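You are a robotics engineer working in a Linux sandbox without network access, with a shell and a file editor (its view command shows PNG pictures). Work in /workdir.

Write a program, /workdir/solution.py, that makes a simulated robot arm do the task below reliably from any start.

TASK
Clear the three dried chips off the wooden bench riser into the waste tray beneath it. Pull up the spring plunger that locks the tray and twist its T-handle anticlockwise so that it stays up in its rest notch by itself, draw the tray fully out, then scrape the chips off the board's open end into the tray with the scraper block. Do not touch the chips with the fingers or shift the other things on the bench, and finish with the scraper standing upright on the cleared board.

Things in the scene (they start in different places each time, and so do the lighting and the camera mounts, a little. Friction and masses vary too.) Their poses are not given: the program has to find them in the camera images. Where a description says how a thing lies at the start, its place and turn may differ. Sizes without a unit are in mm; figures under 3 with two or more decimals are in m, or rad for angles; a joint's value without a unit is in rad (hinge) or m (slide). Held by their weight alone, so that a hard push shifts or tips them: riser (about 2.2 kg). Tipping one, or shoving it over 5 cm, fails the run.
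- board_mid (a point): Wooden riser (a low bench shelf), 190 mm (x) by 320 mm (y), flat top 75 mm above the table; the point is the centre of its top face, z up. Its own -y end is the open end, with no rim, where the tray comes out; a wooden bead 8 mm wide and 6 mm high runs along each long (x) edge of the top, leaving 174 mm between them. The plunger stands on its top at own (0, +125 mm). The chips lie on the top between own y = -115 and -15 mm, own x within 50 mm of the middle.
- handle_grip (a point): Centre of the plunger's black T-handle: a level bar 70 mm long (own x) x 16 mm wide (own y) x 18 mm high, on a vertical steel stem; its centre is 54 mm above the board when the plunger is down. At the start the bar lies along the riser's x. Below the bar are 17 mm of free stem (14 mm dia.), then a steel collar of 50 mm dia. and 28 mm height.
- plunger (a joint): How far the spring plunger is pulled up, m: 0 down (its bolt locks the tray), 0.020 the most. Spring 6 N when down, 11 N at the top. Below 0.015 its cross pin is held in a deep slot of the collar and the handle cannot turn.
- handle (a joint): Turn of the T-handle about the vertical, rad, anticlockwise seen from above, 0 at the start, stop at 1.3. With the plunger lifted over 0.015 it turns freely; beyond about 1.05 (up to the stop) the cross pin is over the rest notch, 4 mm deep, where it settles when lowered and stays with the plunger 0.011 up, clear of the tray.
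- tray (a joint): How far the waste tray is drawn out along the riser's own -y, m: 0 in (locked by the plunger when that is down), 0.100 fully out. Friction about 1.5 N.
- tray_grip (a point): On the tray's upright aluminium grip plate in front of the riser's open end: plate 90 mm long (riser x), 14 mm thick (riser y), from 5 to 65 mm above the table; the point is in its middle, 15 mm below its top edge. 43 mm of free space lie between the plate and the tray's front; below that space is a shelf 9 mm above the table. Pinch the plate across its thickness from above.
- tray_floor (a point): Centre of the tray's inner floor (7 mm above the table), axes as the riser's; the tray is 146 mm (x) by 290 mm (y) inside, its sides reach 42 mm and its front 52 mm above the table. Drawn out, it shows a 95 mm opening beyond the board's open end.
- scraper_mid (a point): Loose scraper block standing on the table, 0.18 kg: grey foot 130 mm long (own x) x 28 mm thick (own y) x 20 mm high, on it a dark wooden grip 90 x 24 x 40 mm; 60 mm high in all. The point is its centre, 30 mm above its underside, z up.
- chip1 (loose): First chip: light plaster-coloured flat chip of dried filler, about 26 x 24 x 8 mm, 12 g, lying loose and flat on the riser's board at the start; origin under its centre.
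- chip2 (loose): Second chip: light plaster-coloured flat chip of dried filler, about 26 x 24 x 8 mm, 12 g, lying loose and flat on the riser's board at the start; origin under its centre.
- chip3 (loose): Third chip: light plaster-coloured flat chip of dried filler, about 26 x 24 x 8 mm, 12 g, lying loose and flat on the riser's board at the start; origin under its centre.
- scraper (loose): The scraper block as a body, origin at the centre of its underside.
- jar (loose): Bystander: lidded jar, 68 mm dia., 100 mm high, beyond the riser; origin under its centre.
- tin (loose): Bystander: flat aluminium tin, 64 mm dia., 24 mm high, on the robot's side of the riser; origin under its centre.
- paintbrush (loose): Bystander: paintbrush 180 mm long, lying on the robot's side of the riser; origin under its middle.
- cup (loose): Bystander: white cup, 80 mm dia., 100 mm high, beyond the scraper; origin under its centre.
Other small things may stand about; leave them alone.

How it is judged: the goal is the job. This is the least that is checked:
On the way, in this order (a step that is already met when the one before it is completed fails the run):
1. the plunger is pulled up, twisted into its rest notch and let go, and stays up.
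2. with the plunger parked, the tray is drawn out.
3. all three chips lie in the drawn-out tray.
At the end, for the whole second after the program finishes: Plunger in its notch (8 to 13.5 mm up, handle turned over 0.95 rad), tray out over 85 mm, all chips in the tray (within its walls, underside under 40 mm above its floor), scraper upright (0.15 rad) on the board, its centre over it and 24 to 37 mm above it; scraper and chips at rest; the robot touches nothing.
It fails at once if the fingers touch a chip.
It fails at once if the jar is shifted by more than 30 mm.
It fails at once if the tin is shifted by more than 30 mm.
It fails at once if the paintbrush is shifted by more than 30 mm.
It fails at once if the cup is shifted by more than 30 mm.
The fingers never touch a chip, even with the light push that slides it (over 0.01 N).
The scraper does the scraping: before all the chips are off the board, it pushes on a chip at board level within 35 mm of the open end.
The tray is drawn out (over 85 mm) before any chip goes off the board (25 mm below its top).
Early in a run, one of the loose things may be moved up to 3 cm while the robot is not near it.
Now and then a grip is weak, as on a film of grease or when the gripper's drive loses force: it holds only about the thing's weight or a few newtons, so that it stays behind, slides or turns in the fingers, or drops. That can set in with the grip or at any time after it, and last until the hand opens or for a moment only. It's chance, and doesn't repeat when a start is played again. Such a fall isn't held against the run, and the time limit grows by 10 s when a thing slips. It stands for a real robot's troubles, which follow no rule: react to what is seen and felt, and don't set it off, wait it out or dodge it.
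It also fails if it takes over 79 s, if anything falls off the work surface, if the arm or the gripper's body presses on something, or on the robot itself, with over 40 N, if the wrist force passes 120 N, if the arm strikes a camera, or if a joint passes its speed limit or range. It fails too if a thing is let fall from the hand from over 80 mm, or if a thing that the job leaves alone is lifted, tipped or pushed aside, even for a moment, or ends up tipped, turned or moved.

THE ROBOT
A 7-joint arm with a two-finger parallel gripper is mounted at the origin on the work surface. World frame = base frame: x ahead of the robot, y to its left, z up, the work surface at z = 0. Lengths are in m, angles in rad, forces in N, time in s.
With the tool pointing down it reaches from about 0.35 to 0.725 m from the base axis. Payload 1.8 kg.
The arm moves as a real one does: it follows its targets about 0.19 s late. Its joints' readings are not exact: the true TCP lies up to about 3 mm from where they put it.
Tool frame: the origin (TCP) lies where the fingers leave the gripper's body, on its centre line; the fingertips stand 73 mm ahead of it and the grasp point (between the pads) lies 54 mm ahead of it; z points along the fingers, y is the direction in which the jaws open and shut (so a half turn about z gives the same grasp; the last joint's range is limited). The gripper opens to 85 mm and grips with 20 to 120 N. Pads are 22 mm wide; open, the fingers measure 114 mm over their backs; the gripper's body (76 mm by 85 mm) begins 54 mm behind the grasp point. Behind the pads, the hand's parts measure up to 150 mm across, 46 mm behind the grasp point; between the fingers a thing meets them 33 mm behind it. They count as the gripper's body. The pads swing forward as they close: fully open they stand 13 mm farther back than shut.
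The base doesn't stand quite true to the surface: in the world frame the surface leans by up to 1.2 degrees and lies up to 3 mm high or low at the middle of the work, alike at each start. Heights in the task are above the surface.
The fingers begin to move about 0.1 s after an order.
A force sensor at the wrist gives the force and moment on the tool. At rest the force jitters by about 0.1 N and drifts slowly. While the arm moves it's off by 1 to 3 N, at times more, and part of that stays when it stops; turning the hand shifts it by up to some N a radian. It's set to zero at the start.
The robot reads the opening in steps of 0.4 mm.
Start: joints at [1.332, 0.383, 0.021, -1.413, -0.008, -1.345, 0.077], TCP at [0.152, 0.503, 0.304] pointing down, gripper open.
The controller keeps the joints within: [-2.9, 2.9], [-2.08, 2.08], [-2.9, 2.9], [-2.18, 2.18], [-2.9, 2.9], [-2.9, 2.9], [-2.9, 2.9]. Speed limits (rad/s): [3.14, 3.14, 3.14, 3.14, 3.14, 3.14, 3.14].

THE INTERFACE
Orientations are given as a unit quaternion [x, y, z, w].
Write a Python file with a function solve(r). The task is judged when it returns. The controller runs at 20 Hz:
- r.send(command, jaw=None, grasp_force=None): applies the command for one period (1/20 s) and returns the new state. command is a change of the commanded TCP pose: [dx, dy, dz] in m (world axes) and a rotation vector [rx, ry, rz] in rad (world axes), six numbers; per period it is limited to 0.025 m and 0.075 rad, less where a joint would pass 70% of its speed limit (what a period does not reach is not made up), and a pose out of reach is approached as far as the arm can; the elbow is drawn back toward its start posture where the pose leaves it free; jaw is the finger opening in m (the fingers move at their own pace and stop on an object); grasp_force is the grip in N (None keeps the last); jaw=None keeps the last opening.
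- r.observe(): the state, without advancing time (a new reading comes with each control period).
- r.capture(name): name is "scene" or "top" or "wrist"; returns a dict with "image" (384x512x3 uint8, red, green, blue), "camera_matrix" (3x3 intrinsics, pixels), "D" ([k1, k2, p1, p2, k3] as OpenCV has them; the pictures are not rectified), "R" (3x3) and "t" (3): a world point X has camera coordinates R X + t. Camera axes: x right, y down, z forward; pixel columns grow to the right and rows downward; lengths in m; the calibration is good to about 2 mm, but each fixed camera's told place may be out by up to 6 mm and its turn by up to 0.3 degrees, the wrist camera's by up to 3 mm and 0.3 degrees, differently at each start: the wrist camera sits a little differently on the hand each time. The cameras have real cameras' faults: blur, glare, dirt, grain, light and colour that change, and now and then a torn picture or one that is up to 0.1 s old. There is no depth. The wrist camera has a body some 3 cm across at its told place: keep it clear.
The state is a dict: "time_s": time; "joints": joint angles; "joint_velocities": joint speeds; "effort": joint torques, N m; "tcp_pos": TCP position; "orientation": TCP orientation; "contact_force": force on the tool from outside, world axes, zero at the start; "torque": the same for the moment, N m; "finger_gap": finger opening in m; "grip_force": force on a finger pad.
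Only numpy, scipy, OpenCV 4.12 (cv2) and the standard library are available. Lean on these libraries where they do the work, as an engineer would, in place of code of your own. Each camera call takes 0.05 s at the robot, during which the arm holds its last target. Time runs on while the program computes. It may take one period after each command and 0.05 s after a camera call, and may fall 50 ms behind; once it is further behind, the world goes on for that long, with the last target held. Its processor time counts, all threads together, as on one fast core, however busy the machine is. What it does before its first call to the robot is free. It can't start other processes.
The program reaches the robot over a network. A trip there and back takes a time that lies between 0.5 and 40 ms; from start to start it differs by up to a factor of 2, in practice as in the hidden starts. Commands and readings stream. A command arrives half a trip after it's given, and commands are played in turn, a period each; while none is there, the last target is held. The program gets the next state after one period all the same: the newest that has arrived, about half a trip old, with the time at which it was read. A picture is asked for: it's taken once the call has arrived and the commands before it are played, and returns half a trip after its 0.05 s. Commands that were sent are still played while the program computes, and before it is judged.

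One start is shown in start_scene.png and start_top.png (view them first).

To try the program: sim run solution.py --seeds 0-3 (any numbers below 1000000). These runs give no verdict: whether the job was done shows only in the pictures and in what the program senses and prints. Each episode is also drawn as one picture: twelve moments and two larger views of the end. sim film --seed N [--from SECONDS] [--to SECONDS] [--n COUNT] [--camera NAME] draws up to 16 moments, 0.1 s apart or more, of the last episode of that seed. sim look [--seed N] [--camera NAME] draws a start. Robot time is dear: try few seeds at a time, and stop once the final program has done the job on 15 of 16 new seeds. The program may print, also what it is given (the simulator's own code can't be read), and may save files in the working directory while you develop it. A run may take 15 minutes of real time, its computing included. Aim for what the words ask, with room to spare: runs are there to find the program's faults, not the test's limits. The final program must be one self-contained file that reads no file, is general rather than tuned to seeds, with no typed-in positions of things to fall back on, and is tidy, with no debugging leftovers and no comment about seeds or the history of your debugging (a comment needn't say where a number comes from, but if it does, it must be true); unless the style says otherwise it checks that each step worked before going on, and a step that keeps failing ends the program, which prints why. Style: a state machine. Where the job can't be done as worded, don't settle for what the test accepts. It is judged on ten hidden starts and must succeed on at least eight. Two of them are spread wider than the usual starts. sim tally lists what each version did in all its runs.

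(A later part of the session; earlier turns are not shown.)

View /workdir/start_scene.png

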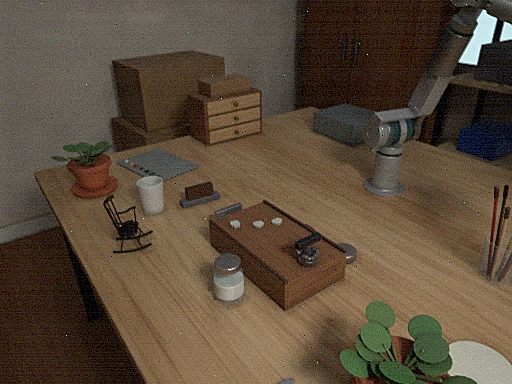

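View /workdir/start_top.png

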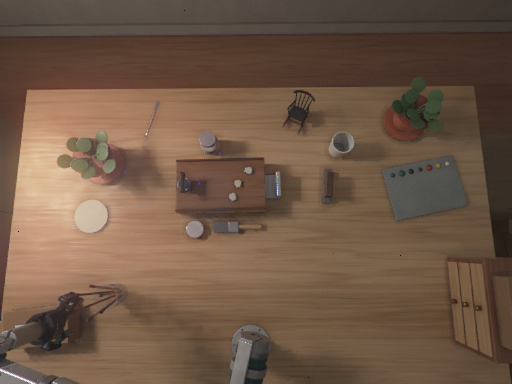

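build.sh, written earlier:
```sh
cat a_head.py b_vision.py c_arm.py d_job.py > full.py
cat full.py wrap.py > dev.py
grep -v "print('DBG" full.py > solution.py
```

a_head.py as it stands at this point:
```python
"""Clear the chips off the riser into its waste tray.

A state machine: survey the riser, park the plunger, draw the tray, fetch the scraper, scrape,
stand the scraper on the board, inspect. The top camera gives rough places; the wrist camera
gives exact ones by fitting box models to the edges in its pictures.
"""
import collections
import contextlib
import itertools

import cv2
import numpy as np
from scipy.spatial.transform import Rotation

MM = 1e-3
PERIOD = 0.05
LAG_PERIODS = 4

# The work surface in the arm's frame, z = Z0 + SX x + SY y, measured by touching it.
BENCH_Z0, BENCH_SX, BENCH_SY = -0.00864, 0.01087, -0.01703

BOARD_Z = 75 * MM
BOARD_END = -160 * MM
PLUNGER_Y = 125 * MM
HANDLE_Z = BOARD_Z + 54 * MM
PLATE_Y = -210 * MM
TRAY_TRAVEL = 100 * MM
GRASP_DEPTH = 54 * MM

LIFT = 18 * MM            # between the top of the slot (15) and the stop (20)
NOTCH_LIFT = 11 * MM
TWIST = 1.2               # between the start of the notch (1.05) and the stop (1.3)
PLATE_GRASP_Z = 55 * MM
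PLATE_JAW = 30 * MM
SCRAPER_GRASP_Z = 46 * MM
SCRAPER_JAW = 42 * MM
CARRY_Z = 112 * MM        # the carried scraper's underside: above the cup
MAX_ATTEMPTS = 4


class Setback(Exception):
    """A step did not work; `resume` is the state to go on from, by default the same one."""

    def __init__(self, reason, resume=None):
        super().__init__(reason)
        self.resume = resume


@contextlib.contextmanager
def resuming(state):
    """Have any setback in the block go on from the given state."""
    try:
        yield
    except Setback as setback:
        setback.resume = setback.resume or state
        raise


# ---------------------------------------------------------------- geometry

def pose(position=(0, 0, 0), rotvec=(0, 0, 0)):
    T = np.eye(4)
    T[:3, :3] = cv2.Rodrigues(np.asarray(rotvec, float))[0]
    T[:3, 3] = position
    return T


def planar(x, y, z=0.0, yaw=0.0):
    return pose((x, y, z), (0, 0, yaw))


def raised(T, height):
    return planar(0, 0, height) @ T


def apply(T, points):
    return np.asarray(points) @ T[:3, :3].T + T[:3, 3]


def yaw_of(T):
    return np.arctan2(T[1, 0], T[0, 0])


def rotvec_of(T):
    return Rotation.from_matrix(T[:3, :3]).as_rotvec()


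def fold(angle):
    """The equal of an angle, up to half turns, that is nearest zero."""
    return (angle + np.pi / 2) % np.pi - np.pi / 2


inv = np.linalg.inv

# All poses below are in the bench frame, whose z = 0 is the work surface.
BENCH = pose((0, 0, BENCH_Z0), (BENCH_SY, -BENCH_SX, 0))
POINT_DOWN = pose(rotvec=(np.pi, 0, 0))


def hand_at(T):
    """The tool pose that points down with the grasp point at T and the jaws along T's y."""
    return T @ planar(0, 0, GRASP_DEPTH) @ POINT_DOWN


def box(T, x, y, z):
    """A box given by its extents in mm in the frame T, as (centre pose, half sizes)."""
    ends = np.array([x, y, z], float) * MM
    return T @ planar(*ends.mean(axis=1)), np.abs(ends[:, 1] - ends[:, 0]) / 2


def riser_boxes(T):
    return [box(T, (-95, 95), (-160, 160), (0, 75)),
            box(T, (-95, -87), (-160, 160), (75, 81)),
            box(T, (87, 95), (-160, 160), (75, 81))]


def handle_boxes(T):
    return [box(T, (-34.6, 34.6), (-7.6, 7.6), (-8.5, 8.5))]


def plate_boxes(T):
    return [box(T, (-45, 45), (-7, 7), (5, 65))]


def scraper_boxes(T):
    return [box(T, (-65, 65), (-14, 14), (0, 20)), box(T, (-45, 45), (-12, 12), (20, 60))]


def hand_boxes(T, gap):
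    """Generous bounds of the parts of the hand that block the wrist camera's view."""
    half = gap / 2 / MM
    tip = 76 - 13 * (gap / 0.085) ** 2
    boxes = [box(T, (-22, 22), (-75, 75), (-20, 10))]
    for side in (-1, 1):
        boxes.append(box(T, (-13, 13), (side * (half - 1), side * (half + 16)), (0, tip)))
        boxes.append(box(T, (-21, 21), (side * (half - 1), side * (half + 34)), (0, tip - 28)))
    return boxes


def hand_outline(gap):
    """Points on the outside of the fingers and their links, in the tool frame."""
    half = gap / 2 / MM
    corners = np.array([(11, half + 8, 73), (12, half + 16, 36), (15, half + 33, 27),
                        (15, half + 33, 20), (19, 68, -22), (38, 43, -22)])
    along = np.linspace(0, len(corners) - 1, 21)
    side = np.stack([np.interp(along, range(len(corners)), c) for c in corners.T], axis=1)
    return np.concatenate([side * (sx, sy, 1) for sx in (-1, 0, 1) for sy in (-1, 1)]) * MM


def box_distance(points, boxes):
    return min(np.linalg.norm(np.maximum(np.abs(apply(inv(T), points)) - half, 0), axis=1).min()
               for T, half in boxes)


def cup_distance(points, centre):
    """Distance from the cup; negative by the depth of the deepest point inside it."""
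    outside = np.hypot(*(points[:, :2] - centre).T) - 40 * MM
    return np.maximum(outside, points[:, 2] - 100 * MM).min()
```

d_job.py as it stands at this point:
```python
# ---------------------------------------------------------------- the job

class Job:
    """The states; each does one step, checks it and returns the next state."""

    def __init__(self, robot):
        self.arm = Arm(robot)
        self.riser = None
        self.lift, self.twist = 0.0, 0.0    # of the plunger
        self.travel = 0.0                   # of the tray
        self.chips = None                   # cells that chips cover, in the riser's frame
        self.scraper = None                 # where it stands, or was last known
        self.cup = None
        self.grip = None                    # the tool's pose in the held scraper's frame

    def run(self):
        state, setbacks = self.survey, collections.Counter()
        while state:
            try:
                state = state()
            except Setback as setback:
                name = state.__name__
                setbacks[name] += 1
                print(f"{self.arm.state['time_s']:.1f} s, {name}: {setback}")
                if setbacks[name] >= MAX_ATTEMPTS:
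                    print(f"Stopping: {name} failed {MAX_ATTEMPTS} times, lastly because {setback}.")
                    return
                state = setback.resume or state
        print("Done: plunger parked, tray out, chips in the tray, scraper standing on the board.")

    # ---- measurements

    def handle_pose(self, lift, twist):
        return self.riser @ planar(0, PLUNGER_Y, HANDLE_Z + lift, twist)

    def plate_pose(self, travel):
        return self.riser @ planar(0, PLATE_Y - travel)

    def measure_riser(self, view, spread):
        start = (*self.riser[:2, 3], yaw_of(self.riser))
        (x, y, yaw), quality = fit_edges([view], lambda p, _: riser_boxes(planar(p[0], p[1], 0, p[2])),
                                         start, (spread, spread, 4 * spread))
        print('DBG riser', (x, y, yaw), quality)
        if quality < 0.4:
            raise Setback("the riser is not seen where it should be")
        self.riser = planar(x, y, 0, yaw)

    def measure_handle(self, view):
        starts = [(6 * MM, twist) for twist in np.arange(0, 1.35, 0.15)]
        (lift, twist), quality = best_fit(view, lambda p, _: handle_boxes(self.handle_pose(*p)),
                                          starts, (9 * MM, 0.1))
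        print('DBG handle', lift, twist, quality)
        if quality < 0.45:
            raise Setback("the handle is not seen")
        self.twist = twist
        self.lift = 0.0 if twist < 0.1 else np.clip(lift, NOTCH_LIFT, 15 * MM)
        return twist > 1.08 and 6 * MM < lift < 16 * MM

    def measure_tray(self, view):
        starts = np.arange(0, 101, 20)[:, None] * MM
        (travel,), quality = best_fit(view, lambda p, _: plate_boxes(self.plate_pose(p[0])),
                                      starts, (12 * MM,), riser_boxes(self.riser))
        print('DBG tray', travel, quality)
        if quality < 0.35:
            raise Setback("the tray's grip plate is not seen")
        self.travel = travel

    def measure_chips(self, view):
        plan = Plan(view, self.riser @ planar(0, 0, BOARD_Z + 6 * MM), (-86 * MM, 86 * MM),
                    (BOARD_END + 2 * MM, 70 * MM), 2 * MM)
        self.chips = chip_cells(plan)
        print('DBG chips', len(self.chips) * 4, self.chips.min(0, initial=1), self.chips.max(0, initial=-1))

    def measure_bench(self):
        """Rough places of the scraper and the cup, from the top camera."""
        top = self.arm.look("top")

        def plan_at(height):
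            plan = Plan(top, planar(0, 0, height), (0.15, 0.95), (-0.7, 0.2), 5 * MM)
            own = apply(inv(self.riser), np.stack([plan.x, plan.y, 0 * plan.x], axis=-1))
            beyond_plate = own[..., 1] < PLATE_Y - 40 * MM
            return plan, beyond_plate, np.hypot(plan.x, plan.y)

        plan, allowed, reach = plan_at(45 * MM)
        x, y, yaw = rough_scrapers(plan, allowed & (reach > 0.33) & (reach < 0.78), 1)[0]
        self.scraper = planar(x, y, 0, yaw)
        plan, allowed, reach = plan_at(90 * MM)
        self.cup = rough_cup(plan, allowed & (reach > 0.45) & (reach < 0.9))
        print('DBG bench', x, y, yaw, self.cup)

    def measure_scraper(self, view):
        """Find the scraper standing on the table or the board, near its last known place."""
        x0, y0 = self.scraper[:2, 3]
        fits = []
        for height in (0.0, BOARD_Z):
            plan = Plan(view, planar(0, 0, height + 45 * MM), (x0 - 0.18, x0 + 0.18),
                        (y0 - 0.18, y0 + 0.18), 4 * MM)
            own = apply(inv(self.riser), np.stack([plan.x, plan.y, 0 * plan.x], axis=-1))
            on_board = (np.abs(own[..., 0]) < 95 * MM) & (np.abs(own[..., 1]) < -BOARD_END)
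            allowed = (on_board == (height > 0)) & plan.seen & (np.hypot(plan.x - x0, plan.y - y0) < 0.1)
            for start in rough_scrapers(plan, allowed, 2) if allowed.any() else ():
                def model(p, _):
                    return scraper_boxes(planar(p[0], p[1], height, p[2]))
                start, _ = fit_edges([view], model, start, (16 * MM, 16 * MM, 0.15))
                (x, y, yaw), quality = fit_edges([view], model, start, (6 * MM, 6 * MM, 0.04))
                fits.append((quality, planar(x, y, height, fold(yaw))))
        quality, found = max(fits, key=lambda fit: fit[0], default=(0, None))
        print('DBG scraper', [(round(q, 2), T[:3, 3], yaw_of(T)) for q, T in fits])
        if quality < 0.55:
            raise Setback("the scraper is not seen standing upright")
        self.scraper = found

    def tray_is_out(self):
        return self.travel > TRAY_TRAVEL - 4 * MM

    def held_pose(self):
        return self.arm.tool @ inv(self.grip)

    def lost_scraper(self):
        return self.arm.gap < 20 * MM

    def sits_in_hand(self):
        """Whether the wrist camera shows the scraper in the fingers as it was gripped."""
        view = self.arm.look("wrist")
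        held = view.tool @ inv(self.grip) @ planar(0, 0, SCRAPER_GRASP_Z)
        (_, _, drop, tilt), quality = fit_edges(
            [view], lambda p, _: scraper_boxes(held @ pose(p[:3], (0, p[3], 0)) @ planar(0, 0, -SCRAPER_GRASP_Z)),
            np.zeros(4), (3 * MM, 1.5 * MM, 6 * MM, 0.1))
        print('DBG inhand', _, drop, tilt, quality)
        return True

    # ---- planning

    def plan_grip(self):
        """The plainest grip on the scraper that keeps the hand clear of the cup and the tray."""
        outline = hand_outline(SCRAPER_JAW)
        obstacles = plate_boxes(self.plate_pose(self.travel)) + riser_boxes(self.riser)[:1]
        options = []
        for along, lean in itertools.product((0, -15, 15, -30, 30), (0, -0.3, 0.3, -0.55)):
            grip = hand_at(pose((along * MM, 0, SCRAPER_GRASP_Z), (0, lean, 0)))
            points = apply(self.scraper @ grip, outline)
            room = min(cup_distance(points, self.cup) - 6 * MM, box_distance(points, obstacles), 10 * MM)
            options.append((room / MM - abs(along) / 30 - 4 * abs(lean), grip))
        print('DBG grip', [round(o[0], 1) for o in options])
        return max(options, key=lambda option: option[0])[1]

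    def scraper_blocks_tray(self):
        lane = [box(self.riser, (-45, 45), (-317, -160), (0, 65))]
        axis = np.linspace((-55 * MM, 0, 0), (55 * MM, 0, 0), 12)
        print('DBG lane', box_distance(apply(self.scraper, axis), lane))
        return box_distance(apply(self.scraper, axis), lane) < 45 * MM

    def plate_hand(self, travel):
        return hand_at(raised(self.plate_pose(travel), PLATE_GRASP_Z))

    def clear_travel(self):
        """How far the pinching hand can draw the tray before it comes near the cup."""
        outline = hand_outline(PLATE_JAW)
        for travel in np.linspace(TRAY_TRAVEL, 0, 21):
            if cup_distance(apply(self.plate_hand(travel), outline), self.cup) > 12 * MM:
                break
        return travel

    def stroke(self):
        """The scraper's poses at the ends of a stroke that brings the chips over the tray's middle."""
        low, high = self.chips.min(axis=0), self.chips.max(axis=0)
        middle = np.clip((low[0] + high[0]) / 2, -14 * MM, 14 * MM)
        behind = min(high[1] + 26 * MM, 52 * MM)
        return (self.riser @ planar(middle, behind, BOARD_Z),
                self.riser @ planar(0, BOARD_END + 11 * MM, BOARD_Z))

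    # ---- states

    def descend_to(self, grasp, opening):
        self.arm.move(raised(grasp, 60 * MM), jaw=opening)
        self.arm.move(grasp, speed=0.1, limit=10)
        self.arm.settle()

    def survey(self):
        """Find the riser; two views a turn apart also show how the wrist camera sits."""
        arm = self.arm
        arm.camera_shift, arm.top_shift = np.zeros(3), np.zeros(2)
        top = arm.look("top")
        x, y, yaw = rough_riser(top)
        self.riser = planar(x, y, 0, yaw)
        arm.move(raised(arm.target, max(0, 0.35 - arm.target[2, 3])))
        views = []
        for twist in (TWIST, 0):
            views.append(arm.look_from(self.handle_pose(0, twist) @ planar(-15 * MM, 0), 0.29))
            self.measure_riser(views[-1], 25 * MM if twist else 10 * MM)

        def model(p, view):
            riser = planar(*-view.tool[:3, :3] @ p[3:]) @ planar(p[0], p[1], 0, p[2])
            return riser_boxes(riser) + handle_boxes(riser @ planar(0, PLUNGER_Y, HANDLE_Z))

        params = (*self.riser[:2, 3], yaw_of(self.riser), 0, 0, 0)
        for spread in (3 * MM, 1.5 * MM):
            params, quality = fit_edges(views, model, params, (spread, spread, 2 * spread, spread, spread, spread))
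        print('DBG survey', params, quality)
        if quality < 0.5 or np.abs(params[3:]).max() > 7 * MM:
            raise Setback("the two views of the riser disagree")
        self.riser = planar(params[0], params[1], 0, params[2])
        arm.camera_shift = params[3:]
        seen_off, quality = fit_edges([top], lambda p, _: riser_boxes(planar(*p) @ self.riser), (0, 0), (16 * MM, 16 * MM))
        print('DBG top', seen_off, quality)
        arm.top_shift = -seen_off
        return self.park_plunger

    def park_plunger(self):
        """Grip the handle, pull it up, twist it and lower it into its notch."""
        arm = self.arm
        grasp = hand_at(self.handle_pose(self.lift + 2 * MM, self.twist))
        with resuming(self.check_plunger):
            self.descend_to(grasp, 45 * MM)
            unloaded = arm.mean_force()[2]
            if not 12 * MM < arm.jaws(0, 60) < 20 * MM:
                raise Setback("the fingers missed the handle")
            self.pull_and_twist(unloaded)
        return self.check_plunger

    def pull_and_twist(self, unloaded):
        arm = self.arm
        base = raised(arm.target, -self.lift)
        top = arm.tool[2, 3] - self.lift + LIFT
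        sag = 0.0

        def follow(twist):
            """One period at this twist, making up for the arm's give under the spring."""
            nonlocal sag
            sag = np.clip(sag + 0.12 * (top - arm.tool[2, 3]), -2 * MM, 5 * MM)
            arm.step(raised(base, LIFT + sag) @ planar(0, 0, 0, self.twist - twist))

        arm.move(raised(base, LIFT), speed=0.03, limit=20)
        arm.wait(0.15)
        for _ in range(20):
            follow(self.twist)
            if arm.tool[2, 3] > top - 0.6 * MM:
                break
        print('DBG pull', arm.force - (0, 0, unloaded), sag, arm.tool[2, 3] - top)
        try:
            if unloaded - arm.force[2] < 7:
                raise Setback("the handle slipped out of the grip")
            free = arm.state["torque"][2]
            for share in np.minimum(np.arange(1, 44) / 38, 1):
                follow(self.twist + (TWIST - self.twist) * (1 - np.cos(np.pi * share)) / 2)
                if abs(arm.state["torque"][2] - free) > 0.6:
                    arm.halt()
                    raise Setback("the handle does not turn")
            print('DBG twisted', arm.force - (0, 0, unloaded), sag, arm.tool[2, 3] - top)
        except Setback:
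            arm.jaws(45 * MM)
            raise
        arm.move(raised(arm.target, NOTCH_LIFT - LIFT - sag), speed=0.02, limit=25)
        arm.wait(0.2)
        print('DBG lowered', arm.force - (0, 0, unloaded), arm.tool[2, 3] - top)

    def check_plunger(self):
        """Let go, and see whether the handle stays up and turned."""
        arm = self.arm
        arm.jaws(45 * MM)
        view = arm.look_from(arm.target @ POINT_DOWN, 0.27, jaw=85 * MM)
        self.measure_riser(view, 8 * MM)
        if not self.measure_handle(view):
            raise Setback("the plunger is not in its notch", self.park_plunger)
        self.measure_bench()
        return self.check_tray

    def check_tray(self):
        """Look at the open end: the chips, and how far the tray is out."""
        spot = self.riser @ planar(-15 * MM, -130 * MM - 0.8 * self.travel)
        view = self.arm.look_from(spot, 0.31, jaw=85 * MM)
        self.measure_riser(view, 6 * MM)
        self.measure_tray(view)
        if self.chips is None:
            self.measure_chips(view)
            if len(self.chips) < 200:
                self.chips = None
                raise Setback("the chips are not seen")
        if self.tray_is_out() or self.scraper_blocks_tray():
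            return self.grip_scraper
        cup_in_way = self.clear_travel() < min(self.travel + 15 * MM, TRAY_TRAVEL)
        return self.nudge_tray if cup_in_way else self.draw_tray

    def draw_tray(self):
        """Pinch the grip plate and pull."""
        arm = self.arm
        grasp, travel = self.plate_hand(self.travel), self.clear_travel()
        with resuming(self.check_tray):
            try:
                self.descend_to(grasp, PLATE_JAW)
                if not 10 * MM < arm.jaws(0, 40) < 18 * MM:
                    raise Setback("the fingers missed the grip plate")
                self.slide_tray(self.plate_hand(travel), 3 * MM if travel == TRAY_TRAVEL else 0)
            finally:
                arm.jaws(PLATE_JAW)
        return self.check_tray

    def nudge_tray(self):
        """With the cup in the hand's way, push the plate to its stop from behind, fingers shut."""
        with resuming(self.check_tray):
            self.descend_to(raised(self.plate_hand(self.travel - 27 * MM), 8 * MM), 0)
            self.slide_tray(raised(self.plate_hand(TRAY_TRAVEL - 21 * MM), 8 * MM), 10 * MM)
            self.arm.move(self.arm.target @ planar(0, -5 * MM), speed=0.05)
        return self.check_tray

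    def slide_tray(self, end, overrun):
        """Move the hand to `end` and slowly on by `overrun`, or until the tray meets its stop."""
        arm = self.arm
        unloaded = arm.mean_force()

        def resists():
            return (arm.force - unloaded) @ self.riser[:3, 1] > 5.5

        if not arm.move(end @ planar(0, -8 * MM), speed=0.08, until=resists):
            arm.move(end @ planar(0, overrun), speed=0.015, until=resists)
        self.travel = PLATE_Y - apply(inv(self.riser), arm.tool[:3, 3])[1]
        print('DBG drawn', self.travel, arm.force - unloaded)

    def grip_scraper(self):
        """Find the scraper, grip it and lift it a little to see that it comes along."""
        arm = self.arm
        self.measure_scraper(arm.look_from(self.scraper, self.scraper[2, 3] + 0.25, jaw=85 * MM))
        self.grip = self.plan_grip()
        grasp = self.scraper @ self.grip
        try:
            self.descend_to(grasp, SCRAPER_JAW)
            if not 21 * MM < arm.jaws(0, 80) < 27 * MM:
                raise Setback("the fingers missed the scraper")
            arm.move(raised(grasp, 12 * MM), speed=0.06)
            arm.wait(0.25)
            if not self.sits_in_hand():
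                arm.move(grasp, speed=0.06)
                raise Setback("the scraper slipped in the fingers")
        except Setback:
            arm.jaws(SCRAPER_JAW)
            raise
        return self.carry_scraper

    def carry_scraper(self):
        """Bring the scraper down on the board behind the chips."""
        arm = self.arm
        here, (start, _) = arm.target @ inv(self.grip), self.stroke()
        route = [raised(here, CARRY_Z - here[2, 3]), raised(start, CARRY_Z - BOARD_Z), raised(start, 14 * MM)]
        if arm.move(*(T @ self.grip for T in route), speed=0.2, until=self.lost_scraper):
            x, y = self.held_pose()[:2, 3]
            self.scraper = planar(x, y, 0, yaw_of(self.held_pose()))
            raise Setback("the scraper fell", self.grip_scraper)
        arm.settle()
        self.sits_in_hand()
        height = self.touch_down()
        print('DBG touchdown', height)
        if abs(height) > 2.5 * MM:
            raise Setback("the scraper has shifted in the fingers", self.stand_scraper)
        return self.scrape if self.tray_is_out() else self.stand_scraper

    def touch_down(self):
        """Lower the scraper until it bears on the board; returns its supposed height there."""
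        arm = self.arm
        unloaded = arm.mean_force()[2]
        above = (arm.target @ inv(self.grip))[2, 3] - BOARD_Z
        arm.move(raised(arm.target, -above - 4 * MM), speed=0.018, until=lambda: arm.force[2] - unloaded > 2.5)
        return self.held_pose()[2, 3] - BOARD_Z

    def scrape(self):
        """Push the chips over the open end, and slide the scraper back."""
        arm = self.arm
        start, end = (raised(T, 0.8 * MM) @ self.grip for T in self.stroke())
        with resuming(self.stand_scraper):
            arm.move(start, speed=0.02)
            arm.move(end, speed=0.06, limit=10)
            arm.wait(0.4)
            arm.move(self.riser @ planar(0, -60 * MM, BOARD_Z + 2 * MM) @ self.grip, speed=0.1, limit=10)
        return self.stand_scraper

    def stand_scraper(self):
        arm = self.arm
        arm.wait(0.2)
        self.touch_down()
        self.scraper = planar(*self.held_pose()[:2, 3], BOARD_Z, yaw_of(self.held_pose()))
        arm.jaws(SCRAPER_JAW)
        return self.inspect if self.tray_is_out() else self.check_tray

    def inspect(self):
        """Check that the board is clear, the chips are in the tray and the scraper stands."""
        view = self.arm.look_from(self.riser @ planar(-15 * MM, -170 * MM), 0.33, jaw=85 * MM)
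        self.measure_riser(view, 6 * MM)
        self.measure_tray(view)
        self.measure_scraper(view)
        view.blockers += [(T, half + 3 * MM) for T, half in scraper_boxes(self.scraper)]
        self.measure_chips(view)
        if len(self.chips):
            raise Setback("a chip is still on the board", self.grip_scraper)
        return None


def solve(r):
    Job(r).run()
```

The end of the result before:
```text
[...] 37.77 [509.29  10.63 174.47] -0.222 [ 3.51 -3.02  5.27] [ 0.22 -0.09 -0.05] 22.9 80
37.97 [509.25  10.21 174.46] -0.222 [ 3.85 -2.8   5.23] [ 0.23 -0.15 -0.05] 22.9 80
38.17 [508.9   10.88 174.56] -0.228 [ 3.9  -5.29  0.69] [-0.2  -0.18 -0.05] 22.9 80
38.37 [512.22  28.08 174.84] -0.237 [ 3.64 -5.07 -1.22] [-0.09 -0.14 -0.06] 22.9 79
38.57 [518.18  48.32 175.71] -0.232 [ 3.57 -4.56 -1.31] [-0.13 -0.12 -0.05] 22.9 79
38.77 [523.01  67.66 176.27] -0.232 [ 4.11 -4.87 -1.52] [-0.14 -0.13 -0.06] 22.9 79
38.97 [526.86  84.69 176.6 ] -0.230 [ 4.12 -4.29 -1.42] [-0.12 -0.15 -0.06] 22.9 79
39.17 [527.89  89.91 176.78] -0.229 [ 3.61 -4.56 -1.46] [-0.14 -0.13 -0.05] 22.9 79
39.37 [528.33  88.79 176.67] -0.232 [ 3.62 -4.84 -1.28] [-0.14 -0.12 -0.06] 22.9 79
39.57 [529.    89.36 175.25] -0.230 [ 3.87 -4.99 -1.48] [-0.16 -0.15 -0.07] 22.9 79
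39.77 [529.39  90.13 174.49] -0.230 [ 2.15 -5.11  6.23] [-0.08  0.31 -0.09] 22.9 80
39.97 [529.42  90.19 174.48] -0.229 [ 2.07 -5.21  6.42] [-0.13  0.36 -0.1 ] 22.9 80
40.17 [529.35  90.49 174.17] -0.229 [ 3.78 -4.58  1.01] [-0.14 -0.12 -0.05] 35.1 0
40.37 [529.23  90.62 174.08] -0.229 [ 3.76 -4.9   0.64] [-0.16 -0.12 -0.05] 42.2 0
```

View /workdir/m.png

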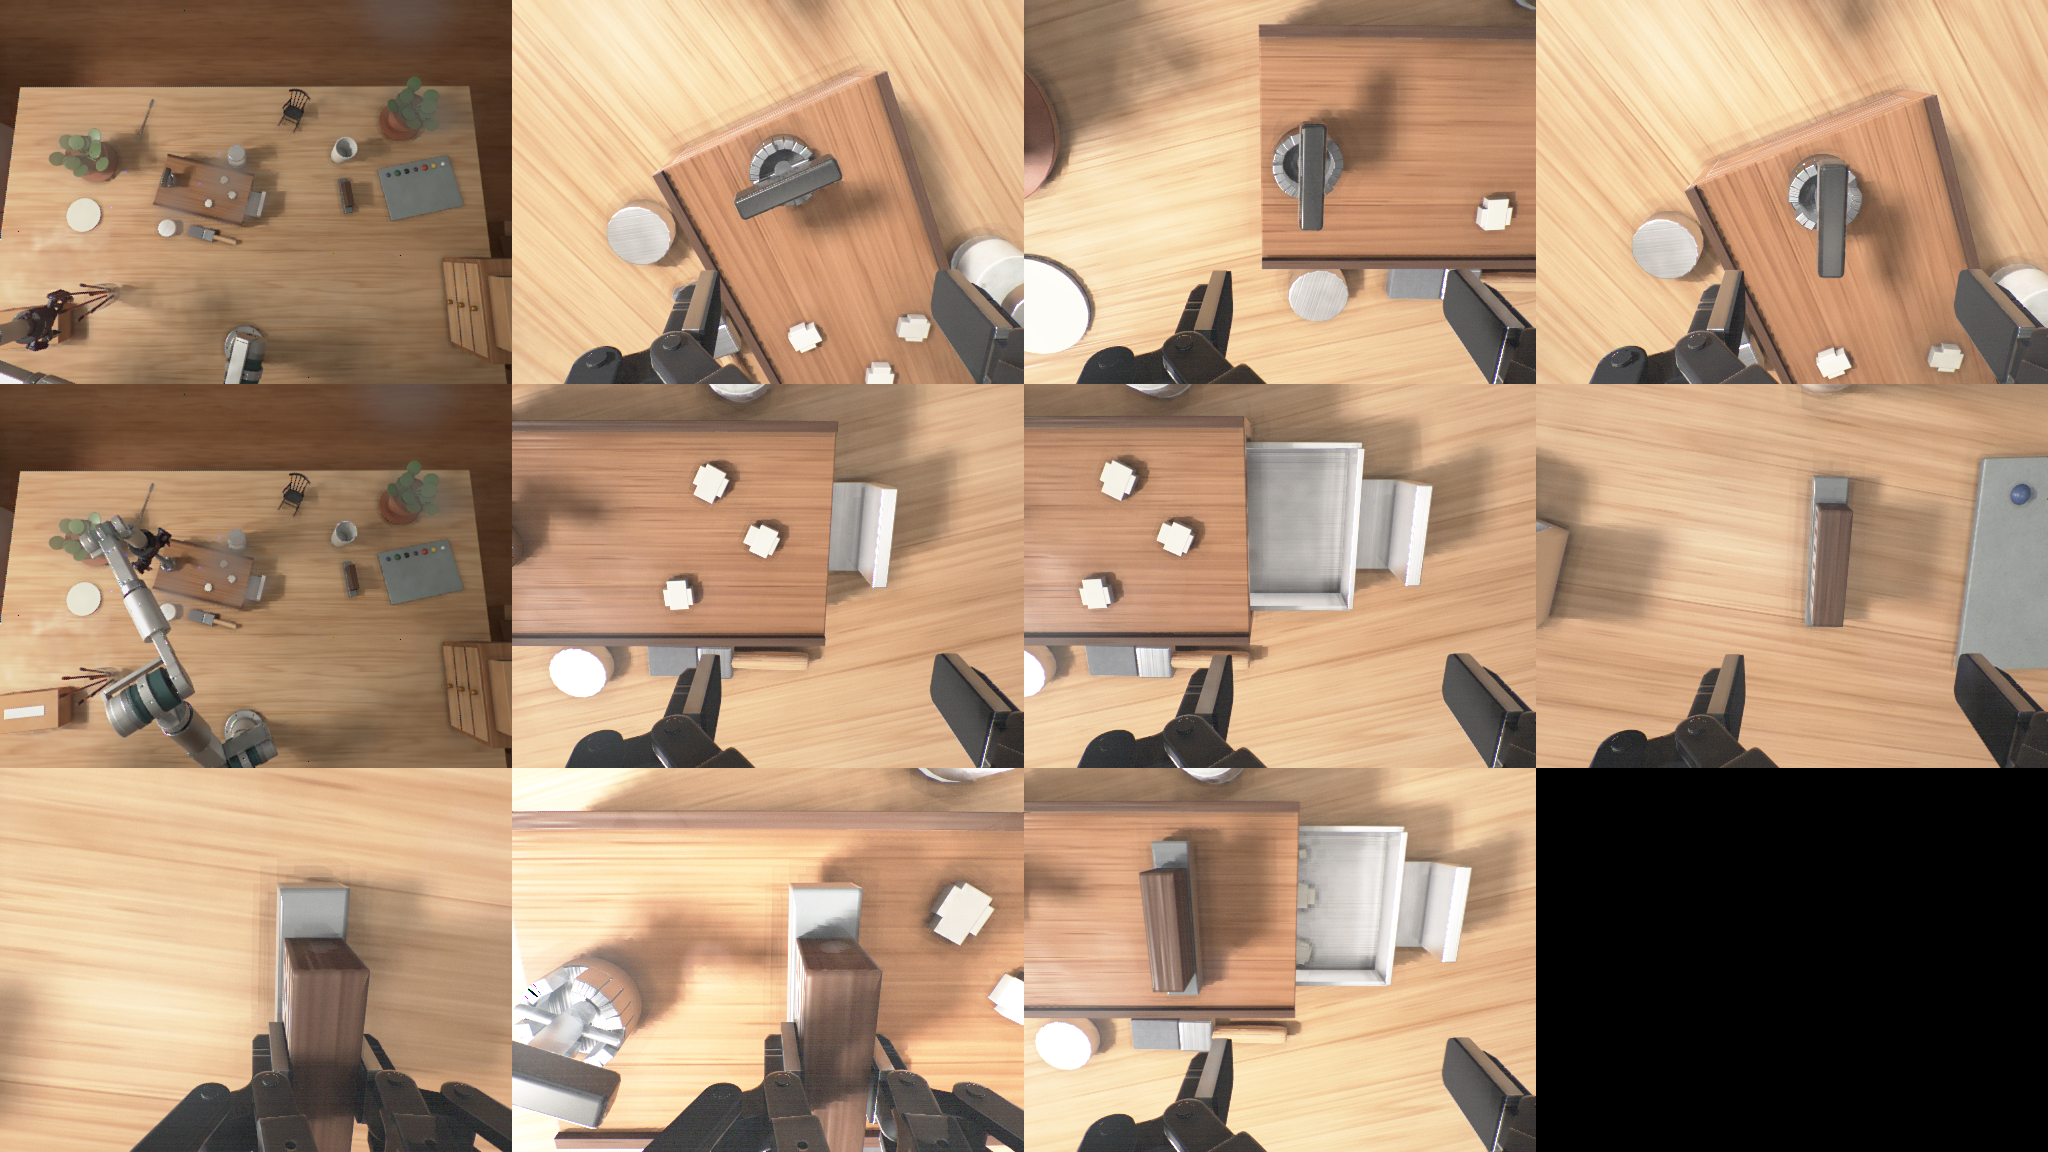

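```bash
cd /workdir; python3 - <<'E'
s=open('c_arm.py').read()
a=s.index("    def move(");b=s.index("    def halt")
s=s[:a]+'''    def move(self, *goals, speed=0.3, turn_rate=1.1, until=None, bearing=None, limit=15.0, **gripper):
        """Move through the goals; stop there and return True as soon as until() holds.

        With `bearing`, the height gives a little so that the upward force stays at that reading.
        """
        unloaded, give = self.force, 0.0
        poses = self.path(goals, speed, turn_rate)
        for target in poses + poses[-1:] * (LAG_PERIODS if until else 0):
            if bearing is not None:
                give = np.clip(give + 0.04 * MM * (self.force[2] - bearing), -1.5 * MM, 2.5 * MM)
            self.step(raised(target, give), **gripper)
            if np.linalg.norm(self.force - unloaded) > limit:
                self.halt()
                raise Setback("the hand ran into something")
            if until and until():
                self.halt()
                return True
        return False

'''+s[b:]
open('c_arm.py','w').write(s)

s=open('a_head.py').read()
s=s.replace("LIFT = 18 * MM            #","LIFT = 17.5 * MM          #")
open('a_head.py','w').write(s)

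s=open('d_job.py').read()
a=s.index("    def pull_and_twist");b=s.index("    def check_plunger")
s=s[:a]+'''    def pull_and_twist(self, unloaded):
        arm = self.arm
        down = arm.tool[2, 3] - self.lift

        def pull():
            return unloaded - arm.force[2]

        arm.move(raised(arm.target, LIFT - self.lift), speed=0.03, limit=20)
        arm.wait(0.3)
        for _ in range(20):
            if arm.tool[2, 3] > down + LIFT - MM:
                break
            arm.step(raised(arm.target, 0.1 * MM))
        print('DBG pull', pull(), arm.tool[2, 3] - down)
        if pull() < 7:
            raise Setback("the handle slipped out of the grip")

        free = arm.state["torque"][2]
        turned = raised(arm.target, down + LIFT - max(arm.target[2, 3], down + LIFT))
        if arm.move(turned @ planar(0, 0, 0, self.twist - TWIST), turn_rate=0.8, limit=20,
                    until=lambda: abs(arm.state["torque"][2] - free) > 0.5):
            raise Setback("the handle does not turn")
        print('DBG twisted', pull(), arm.tool[2, 3] - down)
        arm.move(raised(arm.target, NOTCH_LIFT - LIFT - 3 * MM), speed=0.02, limit=25, until=lambda: pull() < 4)
        print('DBG lowered', pull(), arm.tool[2, 3] - down)

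'''+s[b:]
s=s.replace('''        starts = [(6 * MM, twist) for twist in np.arange(0, 1.35, 0.15)]
        (lift, twist), quality = best_fit(view, lambda p, _: handle_boxes(self.handle_pose(*p)),
                                          starts, (9 * MM, 0.1))
        print('DBG handle', lift, twist, quality)''','''        starts = [(6 * MM, twist, 0, 0) for twist in np.arange(0, 1.35, 0.15)]
        (lift, twist, _, _), quality = best_fit(
            view, lambda p, _: handle_boxes(planar(*p[2:]) @ self.handle_pose(*p[:2])),
            starts, (9 * MM, 0.1, MM, MM))
        print('DBG handle', lift, twist, quality)''')
s=s.replace('''                self.descend_to(grasp, PLATE_JAW)
''','''                self.descend_to(grasp, PLATE_JAW)
                unloaded = arm.mean_force()
''').replace("self.slide_tray(self.plate_hand(travel), 3 * MM if travel == TRAY_TRAVEL else 0)","self.slide_tray(self.plate_hand(travel), 7 * MM if travel == TRAY_TRAVEL else 0, unloaded)")
s=s.replace("21 * MM), 8 * MM), 10 * MM)","21 * MM), 8 * MM), 12 * MM,\n                            self.arm.mean_force())")
a=s.index("    def slide_tray");b=s.index("    def grip_scraper")
s=s[:a]+'''    def slide_tray(self, end, overrun, unloaded):
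        """Move the hand to `end` and slowly on by `overrun`, or until the tray meets its stop."""
        arm = self.arm

        def drag():
            return (arm.force - unloaded) @ self.riser[:3, 1]

        if not arm.move(end @ planar(0, -7 * MM), speed=0.08, bearing=unloaded[2], until=lambda: drag() > 8):
            stop = max(drag(), 1.5) + 3.5
            arm.move(arm.target @ planar(0, 7 * MM + overrun), speed=0.015, until=lambda: drag() > stop)
        self.travel = min(PLATE_Y - apply(inv(self.riser), arm.tool[:3, 3])[1], TRAY_TRAVEL)
        print('DBG drawn', PLATE_Y - apply(inv(self.riser), arm.tool[:3, 3])[1], arm.force - unloaded)

'''+s[b:]
s=s.replace('''        print('DBG inhand', _, drop, tilt, quality)
        return True''','''        print('DBG inhand', _, drop, tilt, quality)
        return quality > 0.5 and abs(drop) < 4 * MM and abs(tilt) < 0.05''')
s=s.replace('''        height = self.touch_down()
''','''        self.unloaded = arm.mean_force()[2]
        height = self.touch_down()
''').replace('''        unloaded = arm.mean_force()[2]
        above =''','''        above =''').replace("speed=0.018, until=lambda: arm.force[2] - unloaded > 2.5","speed=0.018,\n                 until=lambda: arm.force[2] - self.unloaded > 2.5")
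s=s.replace("        self.grip = None  ","        self.unloaded = 0.0                 # upward force reading with the scraper hanging free\n        self.grip = None  ")
s=s.replace("arm.move(end, speed=0.06, limit=10)","arm.move(end, speed=0.08, bearing=self.unloaded + 3, limit=12)").replace("speed=0.1, limit=10)\n        return self.stand","speed=0.1, limit=12)\n        return self.stand")
a=s.index("    def inspect");b=s.index("def solve")
s=s[:a]+'''    def inspect_board(self):
        """Check that the scraper stands on the board and that no chip is left there."""
        view = self.arm.look_from(self.riser @ planar(-15 * MM, -85 * MM), 0.31, jaw=85 * MM)
        self.measure_riser(view, 6 * MM)
        self.measure_scraper(view)
        view.blockers += [(T, half + 3 * MM) for T, half in scraper_boxes(self.scraper)]
        self.measure_chips(view)
        if len(self.chips):
            raise Setback("a chip is still on the board", self.grip_scraper)
        return self.inspect_tray

    def inspect_tray(self):
        """Look into the tray, slantwise under the board's end."""
        view = self.arm.look_from(self.riser @ planar(-30 * MM, -310 * MM), 0.24)
        self.measure_tray(view)
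        return None


'''+s[b:]
s=s.replace("return self.inspect if","return self.inspect_board if")
open('d_job.py','w').write(s)
E
sh build.sh; sim run dev.py --seeds 5-7;  sim run dev.py --seeds 14
```

```text
seed 5: ran (48.23 s, 1.82 s of it while the program computed)
  peaks (forces smoothed over 0.04 s; joint_speed as a share of its limit): {'wrist_N': 12.13, 'joint_speed': 0.36}
  printed:
    [3.0 #1] DBG riser (0.6364 0.1714 -0.1006) 0.5833
    [4.9 #2] DBG riser (0.6366 0.1698 -0.0999) 0.9646
    [4.9 #2] DBG survey [ 0.6353  0.171  -0.1003 -0.0011 -0.001  -0.0018] 0.7060
    [4.9 #2] DBG top [ 0.0074 -0.0035] 0.7660
    [9.5 #2] DBG pull 11.4481 0.0166
    [11.5 #2] DBG twisted 12.1540 0.0196
    [12.3 #2] DBG lowered 7.2713 0.0109
    [13.9 #3] DBG riser (0.6349 0.1724 -0.1067) 0.6710
    [13.9 #3] DBG handle 0.0070 1.2163 0.7475
    [13.9 #4] DBG bench 0.3450 -0.3900 -0.3491 [ 0.67 -0.36]
    [15.9 #5] DBG riser (0.6349 0.1737 -0.1021) 0.8288
    [15.9 #5] DBG tray 0.0001 0.7083
    [15.9 #5] DBG chips 1572 [-0.062 -0.076] [ 0.054 -0.012]
    [15.9 #5] DBG lane 0.3160
    [21.7 #5] DBG drawn 0.1030 [-1.2821  4.6043  4.5909]
    [24.1 #6] DBG riser (0.6347 0.1723 -0.0947) 0.7333
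    [24.1 #6] DBG tray 0.0992 0.7569
    [26.5 #7] DBG scraper ((0.9300 [ 0.3576 -0.3977  0.    ] -0.4007) (0.2900 [ 0.3832 -0.4297  0.    ] -1.0180))
    [26.5 #7] DBG grip (10.0000 8.8000 8.8000 7.8000 9.5000 8.3000 8.3000 7.3000 9.5000 8.3000 8.3000 7.3000 9.0000 7.8000 7.8000 6.8000 9.0000 7.8000 7.8000 6.8000)
    [30.4 #8] DBG inhand 0.0004 -0.0013 0.0047 0.8571
    [35.5 #9] DBG inhand -0.0004 -0.0012 0.0002 0.7647
    [37.0 #9] DBG touchdown 0.0016
    [43.3 #10] DBG riser (0.6352 0.1724 -0.0982) 0.8353
    [43.3 #10] DBG scraper ((0.1800 [0.5106 0.1295 0.    ] -1.1240) (0.1800 [0.7073 0.0893 0.    ] -0.6895) (0.3100 [0.6282 0.087  0.075 ] -0.0379) (0.2000 [0.7065 0.0582 0.075 ] -1.0447))
    [43.3 #10] 43.4 s, inspect_board: the scraper is not seen standing upright
    [44.6 #11] DBG riser (0.6352 0.1725 -0.0970) 0.8430
    [44.6 #11] DBG scraper ((0.1800 [0.5268 0.0896 0.    ] -0.6873) (0.1600 [0.7056 0.0887 0.    ] -0.8041) (0.3400 [0.6286 0.0891 0.075 ] -0.0163) (0.2000 [0.6975 0.0517 0.075 ] -1.2321))
    [44.6 #11] 44.7 s, inspect_board: the scraper is not seen standing upright
    [45.6 #12] DBG riser (0.6354 0.1724 -0.0977) 0.8772
    [45.6 #12] DBG scraper ((0.1900 [0.5265 0.0912 0.    ] -0.6413) (0.1700 [0.7043 0.0894 0.    ] -0.6147) (0.3400 [0.6282 0.0871 0.075 ] -0.0424) (0.2300 [0.7082 0.0525 0.075 ] -1.0712))
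    [45.6 #12] 45.6 s, inspect_board: the scraper is not seen standing upright
    [46.6 #13] DBG riser (0.6353 0.1724 -0.0980) 0.9298
    [46.6 #13] DBG scraper ((0.2100 [0.5222 0.1329 0.    ] -0.8450) (0.1700 [0.7084 0.0923 0.    ] -0.5511) (0.3400 [0.6289 0.0908 0.075 ] -0.0012) (0.1900 [0.6967 0.0412 0.075 ] -1.1299))
    [46.6 #13] 46.6 s, inspect_board: the scraper is not seen standing upright
    [46.6 #13] Stopping: inspect_board failed 4 times, lastly because the scraper is not seen standing upright.
    saved 2
seed 6: ran (42.55 s, 1.06 s of it while the program computed)
  peaks (forces smoothed over 0.04 s; joint_speed as a share of its limit): {'wrist_N': 12.82, 'joint_speed': 0.38}
  printed:
    [2.7 #1] DBG riser (0.5249 0.2270 -0.0525) 0.6409
    [4.8 #2] DBG riser (0.5233 0.2280 -0.0510) 0.8319
    [4.8 #2] DBG survey [ 0.5251  0.2286 -0.0538  0.0012 -0.0009  0.002 ] 0.7339
    [4.8 #2] DBG top [-0.0012 -0.005 ] 0.7682
    [8.5 #2] DBG pull 12.0169 0.0176
    [10.5 #2] DBG twisted 12.2727 0.0194
    [11.3 #2] DBG lowered 4.0351 0.0108
    [12.9 #3] DBG riser (0.5264 0.2297 -0.0517) 0.7160
    [12.9 #3] DBG handle 0.0104 1.2056 0.7677
    [12.9 #4] DBG bench 0.6250 -0.2700 0.3491 [ 0.63 -0.34]
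    [14.9 #5] DBG riser (0.5241 0.2311 -0.0526) 0.7959
    [14.9 #5] DBG tray -0.0001 0.7986
    [14.9 #5] DBG chips 1440 [-0.056 -0.106] [ 0.052 -0.014]
    [14.9 #5] DBG lane 0.1960
    [20.3 #5] DBG drawn 0.1027 [-1.5188  4.2694  8.0156]
    [22.4 #6] DBG riser (0.5237 0.2303 -0.0470) 0.7778
    [22.4 #6] DBG tray 0.0995 0.5625
    [24.1 #7] DBG scraper ((0.8600 [ 0.6321 -0.2738  0.    ] 0.2474) (0.2800 [ 0.6832 -0.3192  0.    ] 1.1142))
    [24.1 #7] DBG grip (-33.0000 -36.7000 -31.0000 -37.7000 -33.5000 -35.9000 -33.4000 -34.2000 -25.8000 -34.2000 -19.1000 -38.6000 -34.0000 -33.2000 -36.4000 -32.3000 -14.1000 -24.4000 -5.2000 -33.6000)
    [26.9 #8] DBG inhand -0.0000 0.0005 0.0194 0.7927
    [31.0 #9] DBG inhand 0.0005 0.0027 0.0401 0.7722
    [32.5 #9] DBG touchdown 0.0009
    [39.1 #10] DBG riser (0.5243 0.2303 -0.0453) 0.8092
    [39.1 #10] DBG scraper ((0.4400 [0.4072 0.1675 0.    ] -0.4361) (0.4300 [0.6294 0.1587 0.    ] -0.0999) (0.8400 [0.52   0.1696 0.075 ] -0.0399) (0.4100 [0.4335 0.1432 0.075 ] 1.5498))
    [39.1 #10] DBG chips 0 [1. 1.] [-1. -1.]
    [41.1 #11] DBG tray 0.0587 0.6111
    [41.1 #11] Done: plunger parked, tray out, chips in the tray, scraper standing on the board.
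    saved 1
seed 7: ran (49.27 s, 1.92 s of it while the program computed)
  peaks (forces smoothed over 0.04 s; joint_speed as a share of its limit): {'wrist_N': 12.07, 'joint_speed': 0.54}
  printed:
    [3.1 #1] DBG riser (0.4924 0.1353 -0.1233) 0.7222
    [5.3 #2] DBG riser (0.4922 0.1369 -0.1245) 0.9558
    [5.3 #2] DBG survey [ 0.4939  0.1365 -0.1249  0.0016  0.0008  0.0006] 0.7422
    [5.3 #2] DBG top [-0.0027 -0.0047] 0.8492
    [9.4 #2] DBG pull 11.7290 0.0167
    [11.4 #2] DBG twisted 12.2843 0.0195
    [12.5 #2] DBG lowered -0.8249 0.0106
    [14.0 #3] DBG riser (0.4945 0.1385 -0.1255) 0.7222
    [14.0 #3] DBG handle 0.0099 1.2099 0.7172
    [14.0 #4] DBG bench 0.4550 -0.2550 0.5236 [ 0.67  -0.405]
    [16.1 #5] DBG riser (0.4924 0.1390 -0.1257) 0.9732
    [16.1 #5] DBG tray -0.0003 0.6944
    [16.1 #5] DBG chips 1548 [-0.052 -0.08 ] [ 0.062 -0.03 ]
    [16.1 #5] DBG lane 0.0467
    [20.4 #5] 20.4 s, draw_tray: the hand ran into something
    [22.2 #6] DBG riser (0.4921 0.1385 -0.1246) 0.9388
    [22.2 #6] DBG tray 0.0527 0.8056
    [22.2 #6] DBG lane 0.0462
    [26.9 #6] DBG drawn 0.1065 [ 1.0944  2.4215 -9.1487]
    [28.9 #7] DBG riser (0.4907 0.1334 -0.1263) 0.8021
    [28.9 #7] DBG tray 0.0995 0.6250
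    [30.3 #8] DBG scraper ((0.8500 [ 0.4548 -0.2604  0.    ] 0.5473) (0.3300 [ 0.4876 -0.1813  0.    ] 1.5119))
    [30.3 #8] DBG grip (10.0000 8.8000 8.8000 7.8000 9.5000 8.3000 8.3000 7.3000 9.5000 8.3000 8.3000 7.3000 9.0000 7.8000 7.8000 6.8000 9.0000 7.8000 2.3000 6.8000)
    [33.2 #9] DBG inhand 0.0003 0.0000 0.0008 0.8992
    [37.0 #10] DBG inhand 0.0002 0.0015 0.0076 0.7479
    [38.5 #10] DBG touchdown -0.0000
    [44.6 #11] DBG riser (0.4911 0.1335 -0.1228) 0.9538
    [44.6 #11] DBG scraper ((0.2500 [0.5911 0.0561 0.    ] -0.1581) (0.2700 [0.3753 0.0802 0.    ] -0.6802) (0.4200 [0.3898 0.0597 0.075 ] 1.4598) (0.2300 [0.4026 0.1515 0.075 ] 1.1410))
    [44.6 #11] 44.7 s, inspect_board: the scraper is not seen standing upright
    [45.6 #12] DBG riser (0.4911 0.1336 -0.1220) 0.9425
    [45.6 #12] DBG scraper ((0.1500 [0.562  0.0534 0.    ] -0.5732) (0.3100 [0.3772 0.0799 0.    ] -0.6728) (0.4500 [0.3901 0.0593 0.075 ] 1.4477) (0.2000 [0.4032 0.1513 0.075 ] 1.1233))
    [45.6 #12] 45.7 s, inspect_board: the scraper is not seen standing upright
    [46.6 #13] DBG riser (0.4911 0.1335 -0.1226) 0.9598
    [46.6 #13] DBG scraper ((0.1200 [0.5879 0.0424 0.    ] -0.4734) (0.2700 [0.3698 0.0847 0.    ] -0.6182) (0.4200 [0.3902 0.0594 0.075 ] 1.4500) (0.2200 [0.4071 0.1504 0.075 ] 1.1327))
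    [46.6 #13] 46.7 s, inspect_board: the scraper is not seen standing upright
    [47.6 #14] DBG riser (0.4911 0.1336 -0.1229) 0.9538
    [47.6 #14] DBG scraper ((0.1400 [0.5793 0.0413 0.    ] -0.6045) (0.2900 [0.371  0.0843 0.    ] -0.6073) (0.3600 [0.3905 0.0593 0.075 ] 1.4527) (0.1800 [0.4095 0.15   0.075 ] 1.1272))
    [47.6 #14] 47.6 s, inspect_board: the scraper is not seen standing upright
    [47.6 #14] Stopping: inspect_board failed 4 times, lastly because the scraper is not seen standing upright.
    saved 3
seed 5 drawn, picture: /workdir/pics/film_12_5.png
seed 6 drawn, picture: /workdir/pics/film_12_6.png
seed 7 drawn, picture: /workdir/pics/film_12_7.png
3 run
seed 14: ran (54.28 s, 2.0 s of it while the program computed)
  peaks (forces smoothed over 0.04 s; joint_speed as a share of its limit): {'wrist_N': 12.09, 'joint_speed': 0.35}
  printed:
    [3.1 #1] DBG riser (0.6457 0.0627 0.1855) 0.7740
    [5.3 #2] DBG riser (0.6440 0.0643 0.1899) 0.9231
    [5.3 #2] DBG survey [ 0.646   0.0647  0.1882  0.002  -0.0004  0.0002] 0.7775
    [5.3 #2] DBG top [-0.0021  0.003 ] 0.6457
    [9.0 #2] DBG pull 11.7686 0.0170
    [11.0 #2] DBG twisted 11.9980 0.0194
    [11.8 #2] DBG lowered 4.5160 0.0108
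    [13.4 #3] DBG riser (0.6457 0.0658 0.1813) 0.7375
    [13.4 #3] DBG handle 0.0071 1.2199 0.7677
    [13.4 #4] DBG bench 0.4300 -0.2800 0.3491 [ 0.67  -0.325]
    [15.8 #5] DBG riser (0.6448 0.0661 0.1871) 0.8707
    [15.8 #5] DBG tray -0.0001 0.7986
    [15.8 #5] DBG chips 1560 [-0.058 -0.07 ] [ 0.052 -0.036]
    [15.8 #5] DBG lane 0.1761
    [21.0 #5] DBG drawn 0.0752 [-0.8498  1.4031  4.8837]
    [23.4 #6] DBG riser (0.6446 0.0659 0.1888) 0.8812
    [23.4 #6] DBG tray 0.0735 0.6944
    [23.4 #6] DBG lane 0.1764
    [28.3 #6] DBG drawn 0.0831 [-1.0746  4.728   0.8468]
    [30.5 #7] DBG riser (0.6449 0.0646 0.1916) 0.7700
    [30.5 #7] DBG tray 0.0995 0.7708
    [32.5 #8] DBG scraper ((0.9100 [ 0.435  -0.2847  0.    ] 0.3544) (0.2100 [ 0.5081 -0.312   0.    ] -1.1032))
    [32.5 #8] DBG grip (10.0000 8.8000 8.8000 7.8000 9.5000 8.3000 8.3000 7.3000 9.5000 8.3000 8.3000 7.3000 9.0000 7.8000 7.8000 6.8000 9.0000 7.8000 7.8000 6.8000)
    [36.4 #9] DBG inhand -0.0002 0.0000 0.0011 0.8067
    [41.0 #10] DBG inhand -0.0001 0.0004 0.0109 0.7899
    [42.5 #10] DBG touchdown 0.0009
    [48.2 #11] DBG riser (0.6456 0.0647 0.1906) 0.8343
    [48.2 #11] DBG scraper ((0.3300 [ 0.5482 -0.0204  0.    ] 0.4738) (0.4700 [0.7559 0.0302 0.    ] -1.3788) (0.4800 [0.6211 0.0039 0.075 ] 0.2056) (0.2700 [ 0.5849 -0.0503  0.075 ] -1.1765))
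    [48.2 #11] 48.3 s, inspect_board: the scraper is not seen standing upright
    [49.2 #12] DBG riser (0.6455 0.0646 0.1911) 0.8571
    [49.2 #12] DBG scraper ((0.3200 [ 0.5496 -0.0226  0.    ] 0.4324) (0.5400 [0.7535 0.0408 0.    ] -1.3929) (0.5200 [0.626  0.0047 0.075 ] 0.2084) (0.2700 [ 0.5846 -0.0507  0.075 ] -1.2003))
    [49.2 #12] 49.2 s, inspect_board: the scraper is not seen standing upright
    [50.2 #13] DBG riser (0.6454 0.0646 0.1907) 0.9023
    [50.2 #13] DBG scraper ((0.3500 [ 0.5487 -0.0202  0.    ] 0.4907) (0.4700 [0.755  0.0332 0.    ] -1.3893) (0.5500 [0.6266 0.0049 0.075 ] 0.2065) (0.2700 [ 0.5854 -0.0496  0.075 ] -1.1813))
    [50.2 #13] 50.2 s, inspect_board: the scraper is not seen standing upright
    [51.2 #14] DBG riser (0.6455 0.0646 0.1911) 0.8218
    [51.2 #14] DBG scraper ((0.3500 [ 0.5491 -0.0226  0.    ] 0.4420) (0.4300 [0.7543 0.0373 0.    ] -1.3811) (0.6000 [0.628  0.0052 0.075 ] 0.2049) (0.2300 [ 0.5839 -0.0514  0.075 ] -1.2089))
    [51.2 #14] DBG chips 0 [1. 1.] [-1. -1.]
    [52.8 #15] DBG tray 0.1009 0.5278
    [52.8 #15] Done: plunger parked, tray out, chips in the tray, scraper standing on the board.
    saved 4
seed 14 drawn, picture: /workdir/pics/film_13_14.png
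1 run
```

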